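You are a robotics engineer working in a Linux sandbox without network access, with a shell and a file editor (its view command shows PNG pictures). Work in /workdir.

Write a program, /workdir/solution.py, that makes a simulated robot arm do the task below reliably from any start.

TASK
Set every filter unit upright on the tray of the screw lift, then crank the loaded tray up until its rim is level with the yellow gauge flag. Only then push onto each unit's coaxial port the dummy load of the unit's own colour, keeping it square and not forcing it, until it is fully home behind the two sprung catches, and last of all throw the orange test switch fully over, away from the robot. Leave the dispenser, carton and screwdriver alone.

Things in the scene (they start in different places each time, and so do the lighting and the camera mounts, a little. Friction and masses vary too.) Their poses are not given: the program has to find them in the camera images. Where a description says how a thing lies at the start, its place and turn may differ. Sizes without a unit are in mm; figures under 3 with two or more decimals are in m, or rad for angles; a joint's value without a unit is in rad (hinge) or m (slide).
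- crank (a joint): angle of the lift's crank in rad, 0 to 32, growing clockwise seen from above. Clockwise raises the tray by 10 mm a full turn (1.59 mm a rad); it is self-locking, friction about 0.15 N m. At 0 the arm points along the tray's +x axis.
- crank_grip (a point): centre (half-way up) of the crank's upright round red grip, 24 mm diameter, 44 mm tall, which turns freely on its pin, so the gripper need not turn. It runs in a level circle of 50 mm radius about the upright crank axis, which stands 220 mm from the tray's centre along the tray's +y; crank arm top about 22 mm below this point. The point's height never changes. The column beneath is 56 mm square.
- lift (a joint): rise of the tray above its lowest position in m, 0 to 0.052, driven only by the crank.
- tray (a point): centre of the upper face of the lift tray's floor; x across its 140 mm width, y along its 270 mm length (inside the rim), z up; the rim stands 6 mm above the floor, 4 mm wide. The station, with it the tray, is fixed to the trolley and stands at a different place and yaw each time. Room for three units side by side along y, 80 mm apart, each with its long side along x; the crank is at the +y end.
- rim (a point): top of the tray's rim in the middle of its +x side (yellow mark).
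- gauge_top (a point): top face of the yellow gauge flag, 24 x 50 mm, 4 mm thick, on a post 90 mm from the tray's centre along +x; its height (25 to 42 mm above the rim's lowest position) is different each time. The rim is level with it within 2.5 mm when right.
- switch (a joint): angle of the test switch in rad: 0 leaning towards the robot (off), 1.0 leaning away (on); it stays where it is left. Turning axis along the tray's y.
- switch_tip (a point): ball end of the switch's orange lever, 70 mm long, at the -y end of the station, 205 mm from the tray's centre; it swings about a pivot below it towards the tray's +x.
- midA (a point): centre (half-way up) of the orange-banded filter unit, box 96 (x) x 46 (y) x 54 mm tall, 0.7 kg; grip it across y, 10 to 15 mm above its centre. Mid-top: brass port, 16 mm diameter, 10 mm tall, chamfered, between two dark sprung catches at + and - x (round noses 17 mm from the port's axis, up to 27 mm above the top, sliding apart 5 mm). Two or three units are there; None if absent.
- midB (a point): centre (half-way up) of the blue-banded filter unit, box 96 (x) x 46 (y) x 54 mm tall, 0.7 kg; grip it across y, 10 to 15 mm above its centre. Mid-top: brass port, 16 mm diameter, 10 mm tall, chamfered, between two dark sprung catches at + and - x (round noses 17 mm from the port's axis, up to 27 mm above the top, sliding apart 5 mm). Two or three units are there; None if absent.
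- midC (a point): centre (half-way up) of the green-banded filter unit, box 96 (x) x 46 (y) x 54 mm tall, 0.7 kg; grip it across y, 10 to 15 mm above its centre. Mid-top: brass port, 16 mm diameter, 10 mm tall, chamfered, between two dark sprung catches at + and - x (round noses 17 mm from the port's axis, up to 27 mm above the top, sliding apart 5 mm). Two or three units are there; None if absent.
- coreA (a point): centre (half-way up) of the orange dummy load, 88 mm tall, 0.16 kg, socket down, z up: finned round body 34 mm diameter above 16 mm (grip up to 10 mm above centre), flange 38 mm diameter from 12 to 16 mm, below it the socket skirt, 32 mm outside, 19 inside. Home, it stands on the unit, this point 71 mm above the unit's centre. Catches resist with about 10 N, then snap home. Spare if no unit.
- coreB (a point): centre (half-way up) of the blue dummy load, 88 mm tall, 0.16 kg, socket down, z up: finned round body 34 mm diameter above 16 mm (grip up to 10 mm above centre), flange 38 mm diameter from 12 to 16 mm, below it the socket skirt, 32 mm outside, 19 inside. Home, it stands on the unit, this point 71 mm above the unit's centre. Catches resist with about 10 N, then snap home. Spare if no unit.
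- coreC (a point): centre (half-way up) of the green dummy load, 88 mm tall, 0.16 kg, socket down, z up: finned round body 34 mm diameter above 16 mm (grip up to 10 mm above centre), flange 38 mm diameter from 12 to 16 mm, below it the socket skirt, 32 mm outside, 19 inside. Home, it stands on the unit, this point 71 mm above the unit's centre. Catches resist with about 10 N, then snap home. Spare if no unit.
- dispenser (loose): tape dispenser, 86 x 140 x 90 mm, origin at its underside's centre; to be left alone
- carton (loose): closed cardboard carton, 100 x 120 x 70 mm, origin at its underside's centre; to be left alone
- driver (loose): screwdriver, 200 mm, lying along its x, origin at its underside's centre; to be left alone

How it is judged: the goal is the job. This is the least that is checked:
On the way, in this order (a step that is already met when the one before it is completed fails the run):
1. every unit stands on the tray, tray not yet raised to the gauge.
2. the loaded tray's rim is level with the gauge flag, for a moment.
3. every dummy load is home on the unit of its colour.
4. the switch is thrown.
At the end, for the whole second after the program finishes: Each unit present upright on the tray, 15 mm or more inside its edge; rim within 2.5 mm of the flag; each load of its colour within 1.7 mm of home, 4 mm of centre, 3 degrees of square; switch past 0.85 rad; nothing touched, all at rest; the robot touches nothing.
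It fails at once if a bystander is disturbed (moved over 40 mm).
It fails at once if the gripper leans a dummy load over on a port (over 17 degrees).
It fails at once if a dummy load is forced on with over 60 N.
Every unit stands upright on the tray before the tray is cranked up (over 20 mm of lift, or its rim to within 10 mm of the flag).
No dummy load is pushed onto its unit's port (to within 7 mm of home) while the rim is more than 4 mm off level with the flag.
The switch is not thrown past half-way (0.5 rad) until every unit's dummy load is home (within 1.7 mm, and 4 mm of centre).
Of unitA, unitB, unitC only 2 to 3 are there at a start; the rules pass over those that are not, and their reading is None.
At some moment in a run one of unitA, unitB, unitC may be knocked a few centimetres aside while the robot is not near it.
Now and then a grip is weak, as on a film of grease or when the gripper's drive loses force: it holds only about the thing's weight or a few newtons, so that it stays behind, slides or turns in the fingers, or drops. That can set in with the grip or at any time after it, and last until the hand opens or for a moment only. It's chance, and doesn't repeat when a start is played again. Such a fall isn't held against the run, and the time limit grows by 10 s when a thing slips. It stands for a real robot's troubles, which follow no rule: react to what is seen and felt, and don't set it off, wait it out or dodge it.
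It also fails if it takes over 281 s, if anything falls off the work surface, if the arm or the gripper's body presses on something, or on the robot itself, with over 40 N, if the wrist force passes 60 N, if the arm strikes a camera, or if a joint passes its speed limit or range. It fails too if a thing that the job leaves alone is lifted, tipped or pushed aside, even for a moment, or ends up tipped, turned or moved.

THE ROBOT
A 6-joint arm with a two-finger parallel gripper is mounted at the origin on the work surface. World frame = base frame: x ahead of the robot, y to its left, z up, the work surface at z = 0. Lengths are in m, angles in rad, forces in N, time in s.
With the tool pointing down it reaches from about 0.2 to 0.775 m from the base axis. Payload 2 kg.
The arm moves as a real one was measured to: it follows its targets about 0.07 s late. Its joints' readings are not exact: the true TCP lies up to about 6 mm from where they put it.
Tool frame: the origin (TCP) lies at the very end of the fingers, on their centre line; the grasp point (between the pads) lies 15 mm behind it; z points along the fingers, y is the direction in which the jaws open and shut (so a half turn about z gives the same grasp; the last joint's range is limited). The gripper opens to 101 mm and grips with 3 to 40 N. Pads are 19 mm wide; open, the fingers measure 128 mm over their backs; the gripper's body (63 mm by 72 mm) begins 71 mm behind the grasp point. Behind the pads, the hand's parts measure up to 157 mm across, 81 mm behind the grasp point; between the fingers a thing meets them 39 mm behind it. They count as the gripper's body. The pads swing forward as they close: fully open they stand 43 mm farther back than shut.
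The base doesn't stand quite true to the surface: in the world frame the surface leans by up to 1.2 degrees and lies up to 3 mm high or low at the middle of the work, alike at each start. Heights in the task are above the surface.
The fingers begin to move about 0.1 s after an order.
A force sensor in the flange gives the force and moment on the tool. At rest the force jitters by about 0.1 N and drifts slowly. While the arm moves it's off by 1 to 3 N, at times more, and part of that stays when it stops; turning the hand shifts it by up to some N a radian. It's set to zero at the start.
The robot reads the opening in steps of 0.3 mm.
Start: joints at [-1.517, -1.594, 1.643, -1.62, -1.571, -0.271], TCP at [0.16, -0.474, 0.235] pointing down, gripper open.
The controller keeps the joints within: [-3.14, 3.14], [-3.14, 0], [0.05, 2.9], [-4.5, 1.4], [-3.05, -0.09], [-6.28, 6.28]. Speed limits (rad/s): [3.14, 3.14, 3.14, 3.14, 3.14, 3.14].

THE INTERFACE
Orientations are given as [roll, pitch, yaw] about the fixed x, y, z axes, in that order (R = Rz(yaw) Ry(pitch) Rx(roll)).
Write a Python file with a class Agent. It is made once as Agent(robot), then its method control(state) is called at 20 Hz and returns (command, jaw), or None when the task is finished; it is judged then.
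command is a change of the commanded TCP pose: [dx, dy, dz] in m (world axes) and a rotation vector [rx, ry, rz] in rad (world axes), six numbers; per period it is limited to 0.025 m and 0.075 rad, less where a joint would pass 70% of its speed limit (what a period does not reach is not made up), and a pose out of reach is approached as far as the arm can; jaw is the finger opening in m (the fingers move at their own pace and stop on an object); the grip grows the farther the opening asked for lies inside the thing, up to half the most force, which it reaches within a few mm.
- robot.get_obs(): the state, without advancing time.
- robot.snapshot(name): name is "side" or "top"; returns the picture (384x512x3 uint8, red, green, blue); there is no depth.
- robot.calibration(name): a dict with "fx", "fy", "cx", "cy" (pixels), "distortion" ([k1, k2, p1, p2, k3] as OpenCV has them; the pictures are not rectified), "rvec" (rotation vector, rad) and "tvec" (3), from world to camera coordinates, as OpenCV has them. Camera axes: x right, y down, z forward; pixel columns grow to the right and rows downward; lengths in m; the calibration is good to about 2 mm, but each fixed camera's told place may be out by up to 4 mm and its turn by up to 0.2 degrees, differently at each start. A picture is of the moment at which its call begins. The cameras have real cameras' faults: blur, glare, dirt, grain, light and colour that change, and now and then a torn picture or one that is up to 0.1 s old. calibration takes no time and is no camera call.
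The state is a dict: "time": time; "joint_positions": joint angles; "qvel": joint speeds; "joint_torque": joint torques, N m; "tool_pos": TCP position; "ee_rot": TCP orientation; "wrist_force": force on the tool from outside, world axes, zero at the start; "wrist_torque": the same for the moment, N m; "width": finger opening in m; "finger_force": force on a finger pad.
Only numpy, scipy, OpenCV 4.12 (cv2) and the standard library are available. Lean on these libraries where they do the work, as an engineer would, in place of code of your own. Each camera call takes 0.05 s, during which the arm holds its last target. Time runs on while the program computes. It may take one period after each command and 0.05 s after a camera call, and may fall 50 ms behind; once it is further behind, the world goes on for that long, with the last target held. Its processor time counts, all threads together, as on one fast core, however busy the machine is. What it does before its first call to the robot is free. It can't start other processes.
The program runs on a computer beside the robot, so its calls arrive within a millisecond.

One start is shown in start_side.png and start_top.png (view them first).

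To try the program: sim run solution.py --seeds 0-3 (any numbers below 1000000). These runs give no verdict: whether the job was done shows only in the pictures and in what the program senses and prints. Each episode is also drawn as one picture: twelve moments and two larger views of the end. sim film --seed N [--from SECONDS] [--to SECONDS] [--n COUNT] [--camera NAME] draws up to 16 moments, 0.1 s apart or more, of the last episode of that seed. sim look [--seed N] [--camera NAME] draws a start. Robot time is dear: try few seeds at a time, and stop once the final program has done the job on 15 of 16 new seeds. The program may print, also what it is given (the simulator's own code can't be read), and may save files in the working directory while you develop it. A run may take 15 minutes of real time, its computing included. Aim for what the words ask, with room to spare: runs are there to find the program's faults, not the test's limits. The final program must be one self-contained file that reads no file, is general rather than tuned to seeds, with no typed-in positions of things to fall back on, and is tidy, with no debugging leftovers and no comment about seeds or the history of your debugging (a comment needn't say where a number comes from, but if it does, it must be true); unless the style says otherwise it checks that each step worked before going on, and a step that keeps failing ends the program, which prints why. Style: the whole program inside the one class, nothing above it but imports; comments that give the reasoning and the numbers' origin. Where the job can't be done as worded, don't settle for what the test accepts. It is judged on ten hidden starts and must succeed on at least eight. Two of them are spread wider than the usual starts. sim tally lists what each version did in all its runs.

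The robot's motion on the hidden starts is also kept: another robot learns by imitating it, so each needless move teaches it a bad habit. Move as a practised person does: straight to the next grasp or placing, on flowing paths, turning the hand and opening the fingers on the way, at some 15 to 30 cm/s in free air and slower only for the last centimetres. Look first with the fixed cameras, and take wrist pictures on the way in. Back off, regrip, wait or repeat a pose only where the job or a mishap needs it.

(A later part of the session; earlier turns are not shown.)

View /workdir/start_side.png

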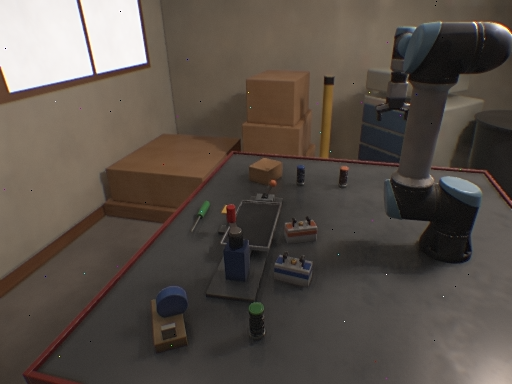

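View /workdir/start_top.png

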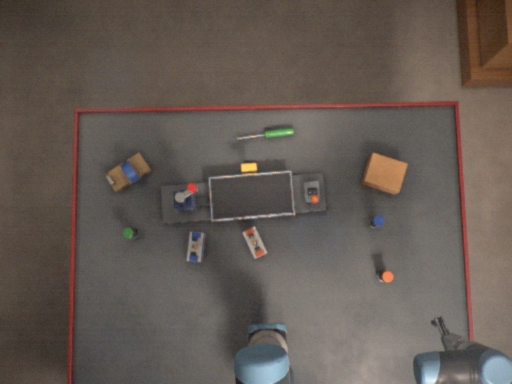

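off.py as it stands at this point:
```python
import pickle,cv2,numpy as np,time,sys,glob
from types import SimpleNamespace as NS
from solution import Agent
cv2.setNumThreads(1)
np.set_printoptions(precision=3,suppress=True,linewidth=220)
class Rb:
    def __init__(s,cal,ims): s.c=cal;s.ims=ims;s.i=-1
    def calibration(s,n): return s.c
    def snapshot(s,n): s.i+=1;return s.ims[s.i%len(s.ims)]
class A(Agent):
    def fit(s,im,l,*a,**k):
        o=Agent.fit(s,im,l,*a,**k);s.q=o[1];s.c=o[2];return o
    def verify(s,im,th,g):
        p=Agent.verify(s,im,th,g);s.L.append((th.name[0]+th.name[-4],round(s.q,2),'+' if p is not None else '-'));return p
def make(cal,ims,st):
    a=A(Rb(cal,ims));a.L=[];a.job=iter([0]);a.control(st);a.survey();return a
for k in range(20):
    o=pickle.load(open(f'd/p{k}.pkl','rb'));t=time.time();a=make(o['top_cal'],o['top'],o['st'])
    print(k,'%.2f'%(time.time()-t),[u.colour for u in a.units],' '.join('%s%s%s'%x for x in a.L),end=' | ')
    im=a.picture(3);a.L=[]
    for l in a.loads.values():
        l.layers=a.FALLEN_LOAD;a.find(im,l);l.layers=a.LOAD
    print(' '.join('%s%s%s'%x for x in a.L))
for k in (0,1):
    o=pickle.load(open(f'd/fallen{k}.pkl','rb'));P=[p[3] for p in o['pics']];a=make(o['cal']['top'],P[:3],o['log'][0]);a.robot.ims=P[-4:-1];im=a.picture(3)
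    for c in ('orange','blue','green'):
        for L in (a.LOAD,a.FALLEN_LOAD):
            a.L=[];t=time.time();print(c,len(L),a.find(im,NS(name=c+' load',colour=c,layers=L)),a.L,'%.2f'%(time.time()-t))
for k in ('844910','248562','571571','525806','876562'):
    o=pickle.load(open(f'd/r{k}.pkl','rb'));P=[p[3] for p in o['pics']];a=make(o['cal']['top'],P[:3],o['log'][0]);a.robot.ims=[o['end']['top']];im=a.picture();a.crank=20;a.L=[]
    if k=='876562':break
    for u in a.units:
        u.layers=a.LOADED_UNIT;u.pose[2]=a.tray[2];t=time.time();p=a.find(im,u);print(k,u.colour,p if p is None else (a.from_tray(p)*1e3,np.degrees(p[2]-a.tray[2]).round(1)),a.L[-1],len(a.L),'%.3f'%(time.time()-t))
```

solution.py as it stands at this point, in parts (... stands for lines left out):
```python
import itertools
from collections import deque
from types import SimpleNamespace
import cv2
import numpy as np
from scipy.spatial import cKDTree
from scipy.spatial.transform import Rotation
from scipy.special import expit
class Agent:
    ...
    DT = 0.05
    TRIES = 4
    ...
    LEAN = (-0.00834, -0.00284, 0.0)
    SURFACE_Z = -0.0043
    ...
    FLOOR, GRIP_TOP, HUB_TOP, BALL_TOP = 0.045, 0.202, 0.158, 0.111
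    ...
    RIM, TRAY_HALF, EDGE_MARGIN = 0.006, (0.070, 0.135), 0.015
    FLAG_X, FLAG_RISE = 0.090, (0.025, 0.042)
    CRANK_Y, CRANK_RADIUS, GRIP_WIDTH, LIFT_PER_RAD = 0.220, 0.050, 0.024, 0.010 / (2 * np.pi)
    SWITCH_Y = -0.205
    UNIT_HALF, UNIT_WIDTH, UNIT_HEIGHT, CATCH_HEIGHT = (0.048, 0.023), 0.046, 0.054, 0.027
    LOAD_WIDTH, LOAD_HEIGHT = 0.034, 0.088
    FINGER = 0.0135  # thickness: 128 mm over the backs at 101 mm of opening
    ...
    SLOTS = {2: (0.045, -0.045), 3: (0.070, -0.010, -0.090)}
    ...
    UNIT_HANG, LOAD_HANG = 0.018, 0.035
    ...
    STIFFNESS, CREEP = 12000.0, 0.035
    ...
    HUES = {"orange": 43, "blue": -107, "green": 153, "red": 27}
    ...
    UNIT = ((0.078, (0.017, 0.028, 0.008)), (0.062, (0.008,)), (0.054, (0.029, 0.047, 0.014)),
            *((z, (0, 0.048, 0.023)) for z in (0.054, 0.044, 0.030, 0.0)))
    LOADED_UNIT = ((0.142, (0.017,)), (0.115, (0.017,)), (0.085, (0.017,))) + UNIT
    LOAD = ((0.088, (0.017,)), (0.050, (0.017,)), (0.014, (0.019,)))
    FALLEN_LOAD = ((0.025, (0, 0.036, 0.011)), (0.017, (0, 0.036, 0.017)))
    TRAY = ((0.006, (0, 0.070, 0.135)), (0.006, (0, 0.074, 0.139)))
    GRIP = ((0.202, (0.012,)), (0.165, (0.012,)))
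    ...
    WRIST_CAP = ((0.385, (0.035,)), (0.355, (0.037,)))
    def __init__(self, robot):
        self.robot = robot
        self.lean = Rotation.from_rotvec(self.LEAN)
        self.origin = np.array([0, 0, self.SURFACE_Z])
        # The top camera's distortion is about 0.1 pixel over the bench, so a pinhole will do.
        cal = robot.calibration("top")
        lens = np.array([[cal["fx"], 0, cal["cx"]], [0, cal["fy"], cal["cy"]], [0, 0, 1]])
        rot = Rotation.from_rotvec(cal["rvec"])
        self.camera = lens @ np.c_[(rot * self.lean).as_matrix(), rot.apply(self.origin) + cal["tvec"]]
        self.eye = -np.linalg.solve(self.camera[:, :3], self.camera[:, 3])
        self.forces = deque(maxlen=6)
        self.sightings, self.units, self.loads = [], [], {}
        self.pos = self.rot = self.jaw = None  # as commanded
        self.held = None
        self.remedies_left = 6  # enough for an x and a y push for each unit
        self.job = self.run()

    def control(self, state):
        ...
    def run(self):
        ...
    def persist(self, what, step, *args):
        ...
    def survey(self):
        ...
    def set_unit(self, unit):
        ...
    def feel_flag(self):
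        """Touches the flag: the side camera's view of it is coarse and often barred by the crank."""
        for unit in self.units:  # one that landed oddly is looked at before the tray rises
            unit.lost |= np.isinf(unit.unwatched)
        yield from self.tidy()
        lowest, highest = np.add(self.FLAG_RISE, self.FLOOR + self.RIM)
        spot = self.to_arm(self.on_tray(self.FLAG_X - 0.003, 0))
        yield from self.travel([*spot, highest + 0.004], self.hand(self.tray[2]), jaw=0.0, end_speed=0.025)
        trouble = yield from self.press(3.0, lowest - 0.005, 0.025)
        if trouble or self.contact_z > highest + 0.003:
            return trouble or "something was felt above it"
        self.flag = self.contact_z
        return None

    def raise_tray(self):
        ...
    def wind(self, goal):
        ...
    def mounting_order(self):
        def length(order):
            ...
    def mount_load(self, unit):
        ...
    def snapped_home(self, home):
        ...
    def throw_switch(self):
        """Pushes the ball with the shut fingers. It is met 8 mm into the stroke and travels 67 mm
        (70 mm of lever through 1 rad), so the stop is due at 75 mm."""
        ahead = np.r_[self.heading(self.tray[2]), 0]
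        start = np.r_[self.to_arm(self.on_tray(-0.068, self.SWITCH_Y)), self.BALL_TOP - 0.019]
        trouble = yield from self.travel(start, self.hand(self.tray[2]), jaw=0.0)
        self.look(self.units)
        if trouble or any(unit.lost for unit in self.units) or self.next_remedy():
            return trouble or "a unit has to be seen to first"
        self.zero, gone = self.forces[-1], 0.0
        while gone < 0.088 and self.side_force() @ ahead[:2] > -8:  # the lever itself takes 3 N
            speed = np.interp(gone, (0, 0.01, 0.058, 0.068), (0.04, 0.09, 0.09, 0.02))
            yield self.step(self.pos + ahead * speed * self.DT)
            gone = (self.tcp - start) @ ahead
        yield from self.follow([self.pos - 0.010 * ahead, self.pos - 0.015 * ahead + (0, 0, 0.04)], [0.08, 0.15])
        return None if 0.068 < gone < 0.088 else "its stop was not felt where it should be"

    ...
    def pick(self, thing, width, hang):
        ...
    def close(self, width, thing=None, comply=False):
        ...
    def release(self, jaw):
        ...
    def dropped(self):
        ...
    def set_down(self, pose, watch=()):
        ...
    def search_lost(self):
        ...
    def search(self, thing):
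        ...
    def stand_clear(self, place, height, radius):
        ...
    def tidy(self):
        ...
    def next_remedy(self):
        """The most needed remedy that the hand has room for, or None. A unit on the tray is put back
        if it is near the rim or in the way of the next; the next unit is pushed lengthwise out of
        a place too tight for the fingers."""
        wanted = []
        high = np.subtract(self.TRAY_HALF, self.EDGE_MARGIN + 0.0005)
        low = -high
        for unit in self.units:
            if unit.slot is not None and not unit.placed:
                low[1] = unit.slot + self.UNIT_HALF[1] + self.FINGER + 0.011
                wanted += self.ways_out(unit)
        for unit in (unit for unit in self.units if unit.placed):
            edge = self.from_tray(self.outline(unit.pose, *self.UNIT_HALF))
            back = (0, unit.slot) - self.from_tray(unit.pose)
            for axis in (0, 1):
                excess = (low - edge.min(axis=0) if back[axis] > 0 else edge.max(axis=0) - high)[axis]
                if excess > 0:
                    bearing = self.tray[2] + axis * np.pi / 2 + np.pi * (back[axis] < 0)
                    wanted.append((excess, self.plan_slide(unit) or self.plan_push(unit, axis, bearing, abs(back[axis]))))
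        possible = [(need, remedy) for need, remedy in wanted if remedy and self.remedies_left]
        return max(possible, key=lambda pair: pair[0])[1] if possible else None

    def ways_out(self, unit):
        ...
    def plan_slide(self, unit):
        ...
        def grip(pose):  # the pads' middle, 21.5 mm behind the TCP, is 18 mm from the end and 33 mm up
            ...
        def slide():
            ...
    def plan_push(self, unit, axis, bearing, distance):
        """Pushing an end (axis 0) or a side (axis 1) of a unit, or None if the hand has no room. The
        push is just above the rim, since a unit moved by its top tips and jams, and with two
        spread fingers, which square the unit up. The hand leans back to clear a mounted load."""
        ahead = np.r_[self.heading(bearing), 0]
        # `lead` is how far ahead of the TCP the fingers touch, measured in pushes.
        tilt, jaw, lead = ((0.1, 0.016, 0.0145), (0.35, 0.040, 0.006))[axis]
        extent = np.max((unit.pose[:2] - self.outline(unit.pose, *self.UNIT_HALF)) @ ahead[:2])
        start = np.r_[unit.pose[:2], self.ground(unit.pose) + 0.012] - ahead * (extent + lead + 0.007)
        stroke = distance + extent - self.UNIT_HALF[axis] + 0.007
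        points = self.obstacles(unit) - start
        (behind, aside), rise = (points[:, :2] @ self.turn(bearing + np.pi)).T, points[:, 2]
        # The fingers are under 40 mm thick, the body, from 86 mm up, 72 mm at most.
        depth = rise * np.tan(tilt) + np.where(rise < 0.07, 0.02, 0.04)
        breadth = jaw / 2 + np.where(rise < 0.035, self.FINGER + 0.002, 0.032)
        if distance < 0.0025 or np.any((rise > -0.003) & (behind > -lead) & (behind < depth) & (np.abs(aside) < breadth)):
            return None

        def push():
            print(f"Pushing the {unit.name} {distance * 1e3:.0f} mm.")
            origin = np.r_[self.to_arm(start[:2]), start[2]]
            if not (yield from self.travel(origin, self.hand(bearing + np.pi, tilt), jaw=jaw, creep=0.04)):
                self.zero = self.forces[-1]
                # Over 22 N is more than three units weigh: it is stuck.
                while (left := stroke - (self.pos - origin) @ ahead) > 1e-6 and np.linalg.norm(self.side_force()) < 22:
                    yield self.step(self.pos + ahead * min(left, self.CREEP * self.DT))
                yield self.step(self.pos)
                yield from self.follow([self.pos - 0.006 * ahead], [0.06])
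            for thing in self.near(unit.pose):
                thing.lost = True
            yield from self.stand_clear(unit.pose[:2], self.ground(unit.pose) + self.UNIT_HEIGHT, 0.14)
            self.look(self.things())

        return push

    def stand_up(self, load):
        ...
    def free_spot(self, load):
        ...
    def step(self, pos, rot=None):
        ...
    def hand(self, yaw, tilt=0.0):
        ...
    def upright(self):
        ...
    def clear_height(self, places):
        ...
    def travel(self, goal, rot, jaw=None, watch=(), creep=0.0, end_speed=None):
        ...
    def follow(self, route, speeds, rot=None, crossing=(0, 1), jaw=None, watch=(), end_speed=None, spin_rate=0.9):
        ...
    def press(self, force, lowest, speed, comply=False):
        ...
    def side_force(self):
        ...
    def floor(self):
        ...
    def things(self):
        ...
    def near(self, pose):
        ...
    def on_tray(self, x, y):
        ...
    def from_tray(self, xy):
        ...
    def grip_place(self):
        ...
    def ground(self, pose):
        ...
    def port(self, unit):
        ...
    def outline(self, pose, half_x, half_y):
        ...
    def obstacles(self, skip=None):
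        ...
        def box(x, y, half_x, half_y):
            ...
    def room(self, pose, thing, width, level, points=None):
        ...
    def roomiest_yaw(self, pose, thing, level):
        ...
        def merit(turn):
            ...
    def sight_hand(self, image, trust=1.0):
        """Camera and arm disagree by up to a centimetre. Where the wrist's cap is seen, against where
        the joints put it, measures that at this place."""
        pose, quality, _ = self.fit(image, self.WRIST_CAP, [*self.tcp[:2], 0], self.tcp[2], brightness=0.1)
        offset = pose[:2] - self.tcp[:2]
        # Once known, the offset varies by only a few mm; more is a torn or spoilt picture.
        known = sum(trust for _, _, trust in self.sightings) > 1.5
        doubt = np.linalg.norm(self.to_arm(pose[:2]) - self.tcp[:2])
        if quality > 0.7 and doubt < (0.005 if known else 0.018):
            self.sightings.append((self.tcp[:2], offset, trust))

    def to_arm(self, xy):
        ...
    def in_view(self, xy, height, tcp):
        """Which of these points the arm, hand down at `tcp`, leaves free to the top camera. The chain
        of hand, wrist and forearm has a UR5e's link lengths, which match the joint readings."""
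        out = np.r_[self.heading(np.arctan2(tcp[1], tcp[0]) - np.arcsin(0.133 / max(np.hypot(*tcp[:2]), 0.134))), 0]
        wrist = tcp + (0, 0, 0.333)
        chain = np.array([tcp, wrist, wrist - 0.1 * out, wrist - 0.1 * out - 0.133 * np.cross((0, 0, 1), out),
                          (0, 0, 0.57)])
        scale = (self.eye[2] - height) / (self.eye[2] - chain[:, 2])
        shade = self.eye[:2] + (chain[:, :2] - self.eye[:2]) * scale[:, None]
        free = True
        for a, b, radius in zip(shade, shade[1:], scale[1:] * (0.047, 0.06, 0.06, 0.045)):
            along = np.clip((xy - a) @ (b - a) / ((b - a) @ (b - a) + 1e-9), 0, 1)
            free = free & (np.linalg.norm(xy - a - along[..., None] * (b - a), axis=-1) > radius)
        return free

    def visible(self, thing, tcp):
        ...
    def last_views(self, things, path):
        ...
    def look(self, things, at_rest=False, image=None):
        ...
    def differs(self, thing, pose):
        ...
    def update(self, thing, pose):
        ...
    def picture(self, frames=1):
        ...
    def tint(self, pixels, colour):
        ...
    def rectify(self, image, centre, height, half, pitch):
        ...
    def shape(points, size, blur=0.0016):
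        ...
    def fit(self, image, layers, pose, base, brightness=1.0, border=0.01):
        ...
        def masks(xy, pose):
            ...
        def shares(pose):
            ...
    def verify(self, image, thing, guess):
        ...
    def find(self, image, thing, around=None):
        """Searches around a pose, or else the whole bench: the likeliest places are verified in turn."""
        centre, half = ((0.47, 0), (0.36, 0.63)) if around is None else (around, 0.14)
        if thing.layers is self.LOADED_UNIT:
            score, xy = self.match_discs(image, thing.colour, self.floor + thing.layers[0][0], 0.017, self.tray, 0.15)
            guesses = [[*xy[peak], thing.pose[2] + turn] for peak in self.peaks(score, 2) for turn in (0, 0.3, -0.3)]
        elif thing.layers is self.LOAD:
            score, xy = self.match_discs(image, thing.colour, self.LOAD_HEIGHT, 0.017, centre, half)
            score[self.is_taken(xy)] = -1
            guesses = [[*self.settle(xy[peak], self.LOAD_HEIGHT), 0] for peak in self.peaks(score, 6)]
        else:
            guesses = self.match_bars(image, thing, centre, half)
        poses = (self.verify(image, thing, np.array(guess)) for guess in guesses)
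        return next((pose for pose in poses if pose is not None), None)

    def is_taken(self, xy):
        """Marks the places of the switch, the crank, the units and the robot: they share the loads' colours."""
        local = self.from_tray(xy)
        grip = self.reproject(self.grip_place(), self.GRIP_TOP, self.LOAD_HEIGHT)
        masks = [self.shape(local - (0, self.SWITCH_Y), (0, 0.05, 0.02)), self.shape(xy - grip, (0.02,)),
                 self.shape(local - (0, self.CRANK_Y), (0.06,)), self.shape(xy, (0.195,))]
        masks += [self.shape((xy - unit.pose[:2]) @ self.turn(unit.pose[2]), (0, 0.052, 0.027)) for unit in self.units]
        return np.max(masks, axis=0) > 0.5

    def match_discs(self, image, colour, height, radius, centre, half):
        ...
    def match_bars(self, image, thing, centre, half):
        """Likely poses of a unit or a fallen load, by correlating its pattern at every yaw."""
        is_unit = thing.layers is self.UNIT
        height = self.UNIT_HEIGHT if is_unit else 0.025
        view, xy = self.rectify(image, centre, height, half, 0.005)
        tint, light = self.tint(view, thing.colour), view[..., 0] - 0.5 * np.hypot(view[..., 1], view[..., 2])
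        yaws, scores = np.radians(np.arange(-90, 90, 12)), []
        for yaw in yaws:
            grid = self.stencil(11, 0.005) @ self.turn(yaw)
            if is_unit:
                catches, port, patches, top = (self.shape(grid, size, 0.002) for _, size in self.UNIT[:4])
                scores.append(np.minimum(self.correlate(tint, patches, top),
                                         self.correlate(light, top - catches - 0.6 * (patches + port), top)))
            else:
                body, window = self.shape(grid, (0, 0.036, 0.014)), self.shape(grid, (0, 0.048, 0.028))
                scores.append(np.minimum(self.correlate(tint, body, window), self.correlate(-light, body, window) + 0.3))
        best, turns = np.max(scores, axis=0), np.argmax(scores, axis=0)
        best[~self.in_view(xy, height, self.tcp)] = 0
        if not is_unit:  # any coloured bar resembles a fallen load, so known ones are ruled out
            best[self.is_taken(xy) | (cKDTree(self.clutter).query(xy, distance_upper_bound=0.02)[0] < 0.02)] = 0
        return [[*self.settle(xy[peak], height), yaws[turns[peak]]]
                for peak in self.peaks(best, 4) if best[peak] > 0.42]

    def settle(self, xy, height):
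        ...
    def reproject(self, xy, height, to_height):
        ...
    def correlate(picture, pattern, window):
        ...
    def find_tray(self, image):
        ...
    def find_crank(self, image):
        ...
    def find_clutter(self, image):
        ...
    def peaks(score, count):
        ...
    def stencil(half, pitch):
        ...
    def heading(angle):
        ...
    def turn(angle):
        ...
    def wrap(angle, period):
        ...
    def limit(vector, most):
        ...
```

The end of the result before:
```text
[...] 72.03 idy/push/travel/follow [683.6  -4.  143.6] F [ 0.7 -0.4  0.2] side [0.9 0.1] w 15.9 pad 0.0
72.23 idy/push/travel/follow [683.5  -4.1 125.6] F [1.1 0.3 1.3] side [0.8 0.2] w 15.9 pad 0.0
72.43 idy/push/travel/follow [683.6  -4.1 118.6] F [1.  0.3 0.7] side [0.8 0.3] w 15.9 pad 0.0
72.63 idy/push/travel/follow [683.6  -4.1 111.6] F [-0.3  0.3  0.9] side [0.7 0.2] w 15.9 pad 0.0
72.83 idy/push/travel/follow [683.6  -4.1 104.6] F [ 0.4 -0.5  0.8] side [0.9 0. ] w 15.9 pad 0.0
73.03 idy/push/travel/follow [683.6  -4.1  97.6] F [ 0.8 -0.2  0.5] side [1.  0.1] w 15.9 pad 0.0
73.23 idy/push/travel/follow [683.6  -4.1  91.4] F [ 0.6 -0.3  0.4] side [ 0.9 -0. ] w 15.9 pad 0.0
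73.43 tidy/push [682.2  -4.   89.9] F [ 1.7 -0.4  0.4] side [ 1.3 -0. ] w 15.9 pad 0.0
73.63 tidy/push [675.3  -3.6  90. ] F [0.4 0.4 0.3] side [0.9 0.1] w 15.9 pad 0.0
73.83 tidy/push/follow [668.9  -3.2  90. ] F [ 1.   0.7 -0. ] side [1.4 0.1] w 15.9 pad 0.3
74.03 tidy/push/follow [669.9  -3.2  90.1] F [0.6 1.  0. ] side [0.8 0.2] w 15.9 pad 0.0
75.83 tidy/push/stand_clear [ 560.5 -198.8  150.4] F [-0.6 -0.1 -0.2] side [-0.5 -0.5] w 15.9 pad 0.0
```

```bash
cd /workdir && cat > t2.py <<'E'
import pickle,numpy as np,glob
from solution import Agent
from scipy.spatial.transform import Rotation as Ro
np.set_printoptions(precision=1,suppress=True,linewidth=220)
rows=[];B=[]
for f in sorted(glob.glob('d/r*.pkl')):
    o=pickle.load(open(f,'rb'));L=o['log'];N=o['notes']
    tray=[n[3][0] for n in N if n[1]=='TRAY'][0]
    S=[(n[2][:2],n[3][0][:2]-n[2][:2],n[0]) for n in N if n[1]=='WRIST_CAP' and n[3][1]>.7 and n[0]>1]
    pick=None
    for a,b in zip(L,L[1:]):
        if b['tag'].endswith('set_unit/pick/close') and not a['tag'].endswith('close'): pick=b
        if b['tag'].endswith('set_unit/set_down/release') or (b['tag'].endswith('set_down/release') and 'mount' not in b['tag']):
            if a['tag'].endswith('release') or pick is None: continue
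            U=[n for n in N if n[1]=='UNIT' and n[3][1]>.6]
            before=[n for n in U if n[0]<pick['time'] and np.linalg.norm(n[3][0][:2]-pick['tcp'][:2])<.015]
            after=[n for n in U if n[0]>b['time']+.3 and np.linalg.norm(n[3][0][:2]-b['tcp'][:2])<.015]
            if not before or not after: continue
            near=lambda t:min(S,key=lambda s:abs(s[2]-t))[1]
            p0=before[-1][3][0];p1=after[0][3][0]
            y0=pick['ee_rot'][2];y1=b['ee_rot'][2]
            d0=(p0[:2]-pick['tcp'][:2]-near(pick['time']))*1e3;d1=(p1[:2]-b['tcp'][:2]-near(b['time']))*1e3
            u0,u1,v1=Agent.heading(y0),Agent.heading(y1),Agent.heading(y1+np.pi/2)
            print(f[3:9],'yaw %4.0f -> %4.0f'%(np.degrees(y0),np.degrees(y1)),'along %5.1f across %5.1f'%(d1@u1-d0@u0,d1@v1))
            rows+=[u1-u0,v1];B+=[d1@u1-d0@u0,d1@v1]
rows=np.array(rows);B=np.array(B);x=np.linalg.lstsq(rows,B,rcond=None)[0];print(x,np.std(B-rows@x))
E
python3 t2.py
```

```text
117437 yaw  -18 ->    4 along  -0.9 across   1.1
117437 yaw    6 ->    4 along  -1.5 across   1.0
117437 yaw  -21 ->    4 along   1.2 across   0.6
163826 yaw  -16 ->   -4 along  -0.3 across  -0.3
163826 yaw   17 ->   -4 along   2.5 across  -1.1
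163826 yaw    1 ->   -4 along   0.0 across  -1.8
171528 yaw   -1 ->   -6 along   1.1 across   0.2
171528 yaw   25 ->   -6 along  -1.4 across  -0.2
171528 yaw   23 ->   -6 along  -0.7 across  -0.9
248562 yaw   10 ->   -6 along   2.5 across  -1.2
248562 yaw    1 ->   -6 along   0.7 across  -1.1
248562 yaw   24 ->   -6 along   0.2 across  -2.5
525806 yaw  -13 ->   -3 along  -0.6 across  -0.4
525806 yaw   21 ->   -3 along  -0.3 across  -0.9
525806 yaw   -0 ->   -3 along  -1.7 across  -0.6
571571 yaw    5 ->    1 along   1.0 across  -2.0
571571 yaw   27 ->    1 along   0.4 across  -1.7
571571 yaw    8 ->    1 along  -0.0 across  -3.0
844910 yaw   -7 ->   -7 along  -0.3 across  -1.3
844910 yaw    3 ->   -7 along   0.2 across   0.6
844910 yaw  -21 ->   -7 along  -0.2 across  -0.8
857367 yaw  -22 ->   -1 along  -0.1 across  -0.6
857367 yaw    2 ->   -1 along   1.8 across  -0.6
876562 yaw  -12 ->    6 along  -0.7 across   0.7
876562 yaw   -5 ->    6 along  -0.8 across   0.8
[-4.3 -0.5] 1.0416651970680897
```

```bash
cd /workdir && cat > probe.py <<'E'

Base = Agent
class Agent(Base):
    def run(s):
        s.survey()
        for load in list(s.loads.values()):
            pose = np.r_[load.pose[:2], np.pi / 2 - .01]
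            if s.room(pose, load, s.LOAD_WIDTH, .035) < .03: continue
            yield from s.travel([*s.to_arm(pose[:2]), .035], s.hand(pose[2]), jaw=.06)
            yield from s.close(s.LOAD_WIDTH, load)
            yield from s.follow([s.pos + (0, 0, .005), s.pos], [.03, .02])
            for _ in range(4): yield s.step(s.pos)
            tcp = s.tcp[:2].copy()
            yield from s.release(.06)
            yield from s.stand_clear(pose[:2], .05, .06)
            p = s.verify(s.picture(3), load, load.pose)
            print(load.name, np.round(tcp, 3), 'seen->arm minus tcp', np.round((s.to_arm(p[:2]) - tcp) * 1e3, 1), 'moved', np.round((p - load.pose)[:2] * 1e3, 1), 'off', np.round((p[:2]-s.to_arm(p[:2]))*1e3,1))
            load.pose = p
E
cat solution.py probe.py > pb.py; sim run pb.py --seeds 2,5,7
```

```text
seed 2: ran (24.22 s, 0.88 s of it while the program computed)
  peaks (forces smoothed over 0.04 s; joint_speed as a share of its limit): {'wrist_N': 6.36, 'joint_speed': 0.52}
  printed:
    orange load [0.372 0.213] seen->arm minus tcp [ 2.1 -3.4] moved [ 0.6 -0.1] off [3.8 2.9]
    blue load [ 0.402 -0.171] seen->arm minus tcp [ 2.5 -0.8] moved [3.5 0.2] off [4.8 3.9]
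    green load [0.318 0.334] seen->arm minus tcp [0.7 0.3] moved [ 0.9 -0.2] off [4.2 2.3]
    Finished.
seed 5: ran (25.82 s, 0.88 s of it while the program computed)
  peaks (forces smoothed over 0.04 s; joint_speed as a share of its limit): {'wrist_N': 4.62, 'joint_speed': 0.36}
  printed:
    orange load [ 0.489 -0.213] seen->arm minus tcp [2.1 0.2] moved [0.3 0.2] off [-1.9  3. ]
    blue load [0.466 0.488] seen->arm minus tcp [ 2.  -0.1] moved [2.  0.1] off [-1.9  3. ]
    green load [ 0.545 -0.43 ] seen->arm minus tcp [1.4 0.8] moved [ 2.3 -0.2] off [-1.1  2.1]
    Finished.
seed 7: ran (26.57 s, 0.88 s of it while the program computed)
  peaks (forces smoothed over 0.04 s; joint_speed as a share of its limit): {'wrist_N': 4.11, 'joint_speed': 0.46}
  printed:
    orange load [0.529 0.396] seen->arm minus tcp [ 3.  -3.6] moved [0.2 0.4] off [-1.5 -1.4]
    blue load [ 0.326 -0.303] seen->arm minus tcp [-1.7 -4. ] moved [ 0.3 -0. ] off [1.6 1.1]
    green load [0.456 0.332] seen->arm minus tcp [0.4 0.3] moved [ 0.3 -0. ] off [-1.6 -1.7]
    Finished.
seed 2 drawn, picture: /workdir/pics/film_61_2.png
seed 5 drawn, picture: /workdir/pics/film_61_5.png
seed 7 drawn, picture: /workdir/pics/film_61_7.png
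3 run
```

```bash
cd /workdir && cat > e1.py <<'E'
exec(open('ed.py').read())
R('''        self.sightings, self.units, self.loads = [], [], {}
''','''        self.sightings, self.units, self.loads, self.clutter = [], [], {}, np.zeros((0, 2))
''')
R('''        """Marks the places of the switch, the crank, the units and the robot: they share the loads' colours."""
        local = self.from_tray(xy)
        grip = self.reproject(self.grip_place(), self.GRIP_TOP, self.LOAD_HEIGHT)
        masks = [self.shape(local - (0, self.SWITCH_Y), (0, 0.05, 0.02)), self.shape(xy - grip, (0.02,)),
                 self.shape(local - (0, self.CRANK_Y), (0.06,)), self.shape(xy, (0.195,))]
        masks += [self.shape((xy - unit.pose[:2]) @ self.turn(unit.pose[2]), (0, 0.052, 0.027)) for unit in self.units]
        return np.max(masks, axis=0) > 0.5
''','''        """Marks where no loose load is to be looked for, since the switch, the flag, the crank, the
        robot, the units and the clutter share the loads' colours."""
        local = self.from_tray(xy)
        grip = self.reproject(self.grip_place(), self.GRIP_TOP, self.LOAD_HEIGHT)
        masks = [self.shape(local - (0, self.SWITCH_Y), (0, 0.05, 0.02)), self.shape(xy - grip, (0.02,)),
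                 self.shape(local - (self.FLAG_X, 0), (0, 0.02, 0.03)), self.shape(local - (0, self.CRANK_Y), (0.06,)),
                 self.shape(xy, (0.195,)), cKDTree(self.clutter).query(xy, distance_upper_bound=0.02)[0] < 0.02]
        masks += [self.shape((xy - unit.pose[:2]) @ self.turn(unit.pose[2]), (0, 0.052, 0.027)) for unit in self.units]
        return np.max(masks, axis=0) > 0.5
''')
R('''        if not is_unit:  # any coloured bar resembles a fallen load, so known ones are ruled out
            best[self.is_taken(xy) | (cKDTree(self.clutter).query(xy, distance_upper_bound=0.02)[0] < 0.02)] = 0
''','''        if not is_unit:
            best[self.is_taken(xy)] = 0
''')
R('''            score[self.is_taken(xy)] = -1
''','''            score[self.is_taken(xy) | ~self.in_view(xy, self.LOAD_HEIGHT, self.tcp)] = -1
''')
R('''        offset = pose[:2] - self.tcp[:2]
''','''        pose[0] += 0.002  # loads centred by the pads stood this far ahead of the cap's axis
        offset = pose[:2] - self.tcp[:2]
''')
R('self.on_tray(-0.068, self.SWITCH_Y)','self.on_tray(-0.066, self.SWITCH_Y)')
R('self.on_tray(self.FLAG_X - 0.003, 0)','self.on_tray(self.FLAG_X, 0)')
R('(0.1, 0.016, 0.0145)','(0.1, 0.016, 0.0105)')
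R('''        """Which of these points the arm, hand down at `tcp`, leaves free to the top camera. The chain
        of hand, wrist and forearm has a UR5e's link lengths, which match the joint readings."""''','''        """Which of these points the arm, hand down at `tcp`, leaves free to the top camera. The
        chain of hand, wrist and forearm has a UR5e's link lengths, which match the joint readings."""''')
W()
E
python3 e1.py
cat > t3.py <<'E'
exec(open('off.py').read().split('for k in range(20)')[0])
for k in range(20):
    o=pickle.load(open(f'd/p{k}.pkl','rb'));t=time.time();a=make(o['top_cal'],o['top'],o['st']);t=time.time()-t
    im=a.picture(3);a.clutter=np.zeros((0,2));out=[]
    for c in ('orange','blue','green'):
        sc,xy=a.match_discs(im,c,.088,.017,(.47,0),(.36,.63));sc[a.is_taken(xy)| ~a.in_view(xy,.088,a.tcp)]=-1
        r=[]
        for p in a.peaks(sc,3):
            v=a.verify(im,NS(name=c+' load',colour=c,layers=a.LOAD),np.r_[xy[p],0]);r.append('%.2f/%.2f%s'%(sc[p],a.q,'+' if v is not None else '-'))
        out.append(' '.join(r))
    print(k,'%.2f'%t,' | '.join(out))
E
OMP_NUM_THREADS=1 python3 t3.py
```

```text
0 1.05 1.11/0.98+ 0.13/0.99+ 0.13/0.98+ | 0.73/0.94+ 0.39/0.78- 0.38/0.52- | 0.46/0.95+ 0.29/0.56- 0.28/0.64-
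1 0.98 0.96/0.97+ 0.13/0.35- 0.11/0.36- | 0.57/0.97+ 0.42/0.62- 0.29/0.76- | 0.31/0.96+ 0.30/0.61- 0.26/0.56-
2 1.02 1.02/0.98+ 0.18/0.84- 0.17/0.90+ | 0.66/0.96+ 0.42/0.58- 0.29/0.77- | 0.57/0.96+ 0.33/0.66- 0.33/0.59-
3 1.04 1.27/0.98+ 0.19/0.98+ 0.17/0.98+ | 0.76/0.96+ 0.48/0.58- 0.37/0.70- | 0.54/0.94+ 0.34/0.56- 0.27/0.52-
4 1.02 1.01/0.98+ 0.14/0.99+ 0.10/0.99+ | 0.38/0.87+ 0.35/0.75- 0.34/0.60- | 0.48/0.97+ 0.29/0.60- 0.28/0.57-
5 1.03 1.16/0.98+ 0.45/0.82- 0.20/0.98+ | 0.73/0.99+ 0.35/0.69- 0.28/0.68- | 0.44/0.97+ 0.29/0.61- 0.26/0.58-
6 1.02 1.13/0.98+ 0.17/0.45- 0.15/0.49- | 0.68/0.96+ 0.42/0.55- 0.37/0.65- | 0.57/0.91+ 0.28/0.59- 0.27/0.49-
7 0.97 1.11/0.97+ 0.14/0.81- 0.12/0.81+ | 0.69/0.97+ 0.50/0.63- 0.24/0.71- | 0.55/0.96+ 0.32/0.61- 0.27/0.58-
8 0.97 1.17/0.99+ 0.16/0.99+ 0.13/0.99+ | 0.86/0.94+ 0.43/0.73- 0.40/0.57- | 0.52/0.97+ 0.38/0.58- 0.37/0.57-
9 1.02 0.47/0.94+ 0.11/0.48- 0.11/0.44- | 0.34/0.91+ 0.32/0.73- 0.30/0.74- | 0.30/0.91+ 0.20/0.71- 0.11/0.63-
10 1.00 0.45/0.98+ 0.06/0.99+ 0.06/0.36- | 0.35/0.97+ 0.19/0.70- 0.14/0.71- | 0.20/0.96+ 0.16/0.53- 0.15/0.62-
11 0.96 0.90/0.98+ 0.08/0.86- 0.08/0.46- | 0.70/0.98+ 0.39/0.58- 0.36/0.69- | 0.49/0.95+ 0.27/0.63- 0.27/0.50-
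12 1.05 0.93/0.98+ 0.14/0.98+ 0.11/0.37- | 0.60/0.96+ 0.33/0.79+ 0.31/0.61- | 0.49/0.96+ 0.31/0.59- 0.29/0.55-
13 0.97 1.06/0.99+ 0.15/0.99+ 0.15/0.57- | 0.41/0.95+ 0.32/0.63- 0.23/0.83+ | 0.41/0.93+ 0.24/0.59- 0.24/0.54-
14 1.11 0.99/0.98+ 0.16/0.75- 0.13/0.83- | 0.70/0.97+ 0.38/0.63- 0.27/0.76- | 0.51/0.94+ 0.26/0.60- 0.24/0.46-
15 1.03 1.09/0.98+ 0.16/0.98+ 0.14/0.97+ | 0.65/0.96+ 0.37/0.64- 0.15/0.74- | 0.55/0.97+ 0.32/0.58- 0.30/0.56-
16 1.08 0.86/0.97+ 0.24/0.82- 0.15/0.39- | 0.75/0.96+ 0.34/0.83+ 0.32/0.56- | 0.52/0.96+ 0.27/0.62- 0.25/0.49-
17 0.95 1.06/0.98+ 0.12/0.98+ 0.12/0.98+ | 0.70/0.97+ 0.40/0.54- 0.36/0.76- | 0.53/0.97+ 0.32/0.55- 0.30/0.55-
18 0.97 0.53/0.97+ 0.09/0.45- 0.09/0.81- | 0.43/0.94+ 0.41/0.61- 0.20/0.81+ | 0.47/0.96+ 0.25/0.68- 0.24/0.59-
19 1.04 0.91/0.98+ 0.13/0.88- 0.10/0.28- | 0.70/0.97+ 0.30/0.74- 0.30/0.58- | 0.44/0.97+ 0.22/0.67- 0.13/0.61-
```

```bash
cd /workdir && cat > e2.py <<'E'
exec(open('ed.py').read())
R('''            guesses = [[*self.settle(xy[peak], self.LOAD_HEIGHT), 0] for peak in self.peaks(score, 6)]
''','''            # Under glare a load is paler than the blue tape roll, but it still fits the model better.
            ranked = []
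            for peak in self.peaks(score, 4):
                guess = [*self.settle(xy[peak], self.LOAD_HEIGHT), 0]
                quality = self.fit(image, self.LOAD, guess, self.ground(guess), brightness=0.3)[1]
                ranked.append((max(score[peak], 0) * (quality - 0.75), guess))
            guesses = [guess for _, guess in sorted(ranked, reverse=True)]
''')
R('''                    wanted.append((excess, self.plan_slide(unit) or self.plan_push(unit, axis, bearing, abs(back[axis]))))
''','''                    remedy = self.plan_slide(unit) or self.plan_push(unit, axis, bearing, abs(back[axis]))
                    wanted.append((excess, remedy))
''')
R('''        if distance < 0.0025 or np.any((rise > -0.003) & (behind > -lead) & (behind < depth) & (np.abs(aside) < breadth)):
''','''        in_the_way = (rise > -0.003) & (behind > -lead) & (behind < depth) & (np.abs(aside) < breadth)
        if distance < 0.0025 or in_the_way.any():
''')
R('''                scores.append(np.minimum(self.correlate(tint, body, window), self.correlate(-light, body, window) + 0.3))
''','''                scores.append(np.minimum(self.correlate(tint, body, window),
                                         self.correlate(-light, body, window) + 0.3))
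''')
W()
E
python3 e2.py; awk 'length>120{print FILENAME": "FNR}' solution.py; OMP_NUM_THREADS=1 python3 off.py 2>&1 | head -34 | cut -c1-200; cat solution.py tail.py > dev.py; sim run dev.py --seeds 20-23
```

```text
0 1.10 ['orange', 'blue', 'green'] ou0.87+ bu0.8+ gu0.85+ ol0.98+ bl0.95+ gl0.95+ | ol0.33- ol0.2- ol0.13- ol0.01- bl0.37- bl0.39- bl0.08- bl0.28- gl0.33- gl0.43- gl0.35- gl0.42-
1 0.99 ['orange', 'blue'] ou0.85+ bu0.88+ gu0.04- ol0.97+ bl0.97+ | ol0.34- ol0.29- ol0.05- ol0.33- bl0.32- bl0.18- bl0.3- bl0.25-
2 1.06 ['orange', 'blue', 'green'] ou0.82+ bu0.83+ gu0.8+ ol0.98+ bl0.96+ gl0.96+ | ol0.33- ol0.11- ol0.12- ol0.28- bl0.31- bl0.26- bl0.05- bl0.23- gl0.28- gl0.37- gl0.33- gl0.27-
3 1.07 ['orange', 'blue', 'green'] ou0.87+ bu0.85+ gu0.78+ ol0.98+ bl0.96+ gl0.94+ | ol0.34- ol0.16- ol0.4- ol0.33- bl0.31- bl0.29- bl0.21- bl0.28- gl0.3- gl0.19- gl0.22- gl0.43-
4 1.06 ['orange', 'blue', 'green'] ou0.9+ bu0.85+ gu0.86+ ol0.98+ bl0.87+ gl0.97+ | ol0.33- ol0.11- ol0.35- ol0.32- bl0.32- bl0.32- bl0.34- bl0.26- gl0.31- gl0.29- gl0.27- gl0.27-
5 1.06 ['orange', 'blue', 'green'] ou0.82+ bu0.82+ gu0.78+ ol0.98+ bl0.99+ gl0.97+ | ol0.35- ol0.1- ol0.2- ol0.09- bl0.31- bl0.32- bl0.23- bl0.17- gl0.33- gl0.43- gl0.13- gl-0.02-
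6 1.03 ['blue', 'green'] ou0.6- ou0.34- bu0.84+ gu0.77+ bl0.96+ gl0.91+ | bl0.32- bl0.11- bl0.33- bl0.39- gl0.33- gl0.36- gl0.24- gl0.27-
7 1.02 ['orange', 'blue', 'green'] ou0.84+ bu0.74+ gu0.83+ ol0.97+ bl0.97+ gl0.96+ | ol0.34- ol0.14- ol0.11- ol0.27- bl0.34- bl0.31- bl0.37- bl0.32- gl0.31- gl0.35- gl0.25- gl0.43-
8 1.03 ['orange', 'blue', 'green'] ou0.86+ bu0.88+ gu0.86+ ol0.99+ bl0.94+ gl0.97+ | ol0.33- ol0.32- ol0.19- ol0.25- bl0.34- bl0.24- bl0.21- bl0.21- gl0.32- gl0.34- gl0.23- gl0.21-
9 1.04 ['orange', 'blue', 'green'] ou0.91+ bu0.88+ gu0.88+ ol0.94+ bl0.91+ gl0.91+ | ol0.18- ol0.3- ol0.13- ol0.32- bl0.31- bl0.2- bl0.21- gl0.35- gl0.3- gl0.2- gl0.14-
10 1.02 ['blue', 'green'] ou0.33- bu0.85+ gu0.73+ bl0.97+ gl0.96+ | bl0.33- bl0.61- bl0.23- bl0.16- gl0.32- gl0.33- gl0.53-
11 1.00 ['orange', 'green'] ou0.91+ gu0.83+ ol0.98+ gl0.95+ | ol0.33- ol0.04- ol0.5- ol0.31- gl0.34- gl0.07- gl0.17- gl0.33-
12 1.09 ['blue', 'green'] ou0.26- ou0.46- bu0.87+ gu0.86+ bl0.96+ gl0.96+ | bl0.3- bl0.17- bl0.24- bl0.17- gl0.3- gl0.29- gl0.08- gl0.26-
13 1.01 ['orange', 'green'] ou0.88+ gu0.81+ ol0.99+ gl0.93+ | ol0.32- ol0.13- ol0.0- ol0.25- gl0.32- gl0.33- gl0.3- gl0.28-
14 1.15 ['orange', 'blue'] ou0.82+ bu0.83+ gu0.5- gu0.69- gu0.14- ol0.98+ bl0.97+ | ol0.33- ol0.09- ol0.17- ol0.2- bl0.35- bl0.4- bl0.24- bl0.25-
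15 1.10 ['orange', 'blue', 'green'] ou0.81+ bu0.86+ gu0.81+ ol0.98+ bl0.96+ gl0.97+ | ol0.3- ol0.07- ol0.44- ol0.17- bl0.35- bl0.32- bl0.25- bl0.26- gl0.34- gl0.52- gl0.09- gl0.45-
16 1.09 ['orange', 'blue', 'green'] ou0.87+ bu0.83+ gu0.84+ ol0.97+ bl0.96+ gl0.96+ | ol0.43- ol0.31- ol0.11- ol0.46- bl0.34- bl0.34- bl0.37- bl0.28- gl0.31- gl0.31- gl0.41- gl0.41-
17 0.98 ['orange', 'green'] ou0.83+ gu0.88+ ol0.98+ gl0.97+ | ol0.34- ol0.03- ol0.17- ol0.13- gl0.34- gl0.36- gl0.37- gl0.28-
18 0.98 ['orange', 'green'] ou0.87+ gu0.85+ ol0.97+ gl0.96+ | ol0.32- ol0.28- ol0.27- ol0.07- gl0.3- gl0.32- gl0.25- gl0.18-
19 1.12 ['orange', 'blue', 'green'] ou0.89+ bu0.86+ gu0.84+ ol0.98+ bl0.97+ gl0.97+ | ol0.29- ol0.14- ol0.26- ol0.25- bl0.33- bl0.09- bl0.27- bl0.2- gl0.25- gl0.23- gl0.25- gl0.19-
orange 3 [0.382 0.355 0.   ] [('ol', np.float64(0.86), '+')] 0.08
orange 2 [0.391 0.39  4.245] [('ol', np.float64(0.76), '+')] 0.25
blue 3 [ 0.103 -0.421  0.   ] [('bl', np.float64(0.92), '+')] 0.08
blue 2 [ 0.478 -0.208  2.098] [('bl', np.float64(0.86), '+')] 0.25
green 3 None [('gl', np.float64(0.59), '-'), ('gl', np.float64(0.68), '-'), ('gl', np.float64(0.59), '-'), ('gl', np.float64(0.53), '-')] 0.09
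green 2 [ 0.201 -0.159  2.861] [('gl', np.float64(0.7), '+')] 0.25
orange 3 None [('ol', np.float64(0.78), '-'), ('ol', np.float64(0.59), '-'), ('ol', np.float64(0.41), '-'), ('ol', np.float64(0.61), '-')] 0.10
orange 2 [0.242 0.183 2.59 ] [('ol', np.float64(0.77), '+')] 0.26
blue 3 [ 0.434 -0.381  0.   ] [('bl', np.float64(0.96), '+')] 0.07
blue 2 None [('bl', np.float64(0.32), '-'), ('bl', np.float64(0.34), '-'), ('bl', np.float64(0.24), '-'), ('bl', np.float64(0.15), '-')] 0.28
green 3 [0.341 0.294 0.   ] [('gl', np.float64(0.93), '+')] 0.08
green 2 None [('gl', np.float64(0.3), '-'), ('gl', np.float64(0.3), '-'), ('gl', np.float64(0.28), '-'), ('gl', np.float64(0.28), '-')] 0.28
844910 orange (array([ 6.15 , -9.523]), np.float64(0.4)) ('ou', np.float64(0.91), '+') 1 0.019
844910 blue (array([  0.73 , -90.484]), np.float64(-1.0)) ('bu', np.float64(0.86), '+') 2 0.017
seed 20: ran (42.55 s, 0.85 s of it while the program computed)
  peaks (forces smoothed over 0.04 s; joint_speed as a share of its limit): {'wrist_N': 25.32, 'joint_speed': 0.29}
  printed:
    29.9 mount e 1.4 peak 6.4 dip -0.6 True
    36.8 mount e 0.1 peak 8.1 dip -0.5 True
    Finished.
    key 560402 flag 77.7 [[0.0, -44.0, -0.0], [-1.0, 47.0, 0.0]]
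seed 21: ran (74.03 s, 1.57 s of it while the program computed)
  peaks (forces smoothed over 0.04 s; joint_speed as a share of its limit): {'wrist_N': 26.83, 'joint_speed': 0.27}
  printed:
    6.4 set e 1.6 None
    28.7 mount e -2.7 peak 6.7 dip 2.1 True
    36.1 mount e 9.6 peak 4.1 dip 11.2 False
    While mounting the blue load: it did not snap home.
    40.1 search blue unit
    42.1 tray frame [21. 37.] -1
    The orange unit has moved 24 mm.
    45.7 mount e 21.1 peak 5.0 dip 4.5 False
    49.8 set e -3.4 None
    While mounting the blue load: it did not snap home.
    49.8 search blue unit
    Sliding the orange unit back to its place.
    63.1 mount e 24.4 peak 0.0 dip -0.4 False
    While mounting the blue load: it did not snap home.
    67.0 search blue unit
    While mounting the blue load: dropped.
    Stopped: mounting the blue load failed 4 times.
    key 869759 flag 83.5 [[-0.0, 45.0, -1.0], [2.0, -44.0, -1.0]]
seed 22: ran (86.03 s, 1.68 s of it while the program computed)
  peaks (forces smoothed over 0.04 s; joint_speed as a share of its limit): {'wrist_N': 26.17, 'joint_speed': 0.27}
  printed:
    19.6 set e 1.8 None
    37.7 mount e 1.3 peak 9.4 dip -0.4 True
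    44.9 mount e 0.2 peak 11.0 dip 1.1 True
    53.6 mount e 6.0 peak 14.0 dip 14.5 False
    58.6 set e -3.7 None
    While mounting the orange load: it did not snap home.
    58.6 search orange unit
    65.0 mount e 24.6 peak 0.5 dip -0.1 False
    While mounting the orange load: it did not snap home.
    69.7 search orange unit
    76.9 mount e 8.8 peak 22.0 dip 7.6 False
    82.0 set e -4.2 None
    While mounting the orange load: it did not snap home.
    82.0 search orange unit
    While mounting the orange load: the fingers closed on nothing.
    Stopped: mounting the orange load failed 4 times.
    key 622969 flag 90.9 [[3.0, -10.0, -2.0], [-1.0, 70.0, -1.0], [1.0, -91.0, 0.0]]
seed 23: ran (43.0 s, 0.85 s of it while the program computed)
  peaks (forces smoothed over 0.04 s; joint_speed as a share of its limit): {'wrist_N': 27.38, 'joint_speed': 0.26}
  printed:
    13.5 set e 1.7 None
    30.9 mount e 1.0 peak 12.3 dip 0.1 True
    37.0 mount e -1.1 peak 6.1 dip 0.2 True
    Finished.
    key 307123 flag 80.5 [[2.0, 44.0, -0.0], [-0.0, -44.0, -1.0]]
seed 20 drawn, picture: /workdir/pics/film_65_20.png
seed 21 drawn, picture: /workdir/pics/film_65_21.png
seed 22 drawn, picture: /workdir/pics/film_65_22.png
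seed 23 drawn, picture: /workdir/pics/film_65_23.png
4 run
```

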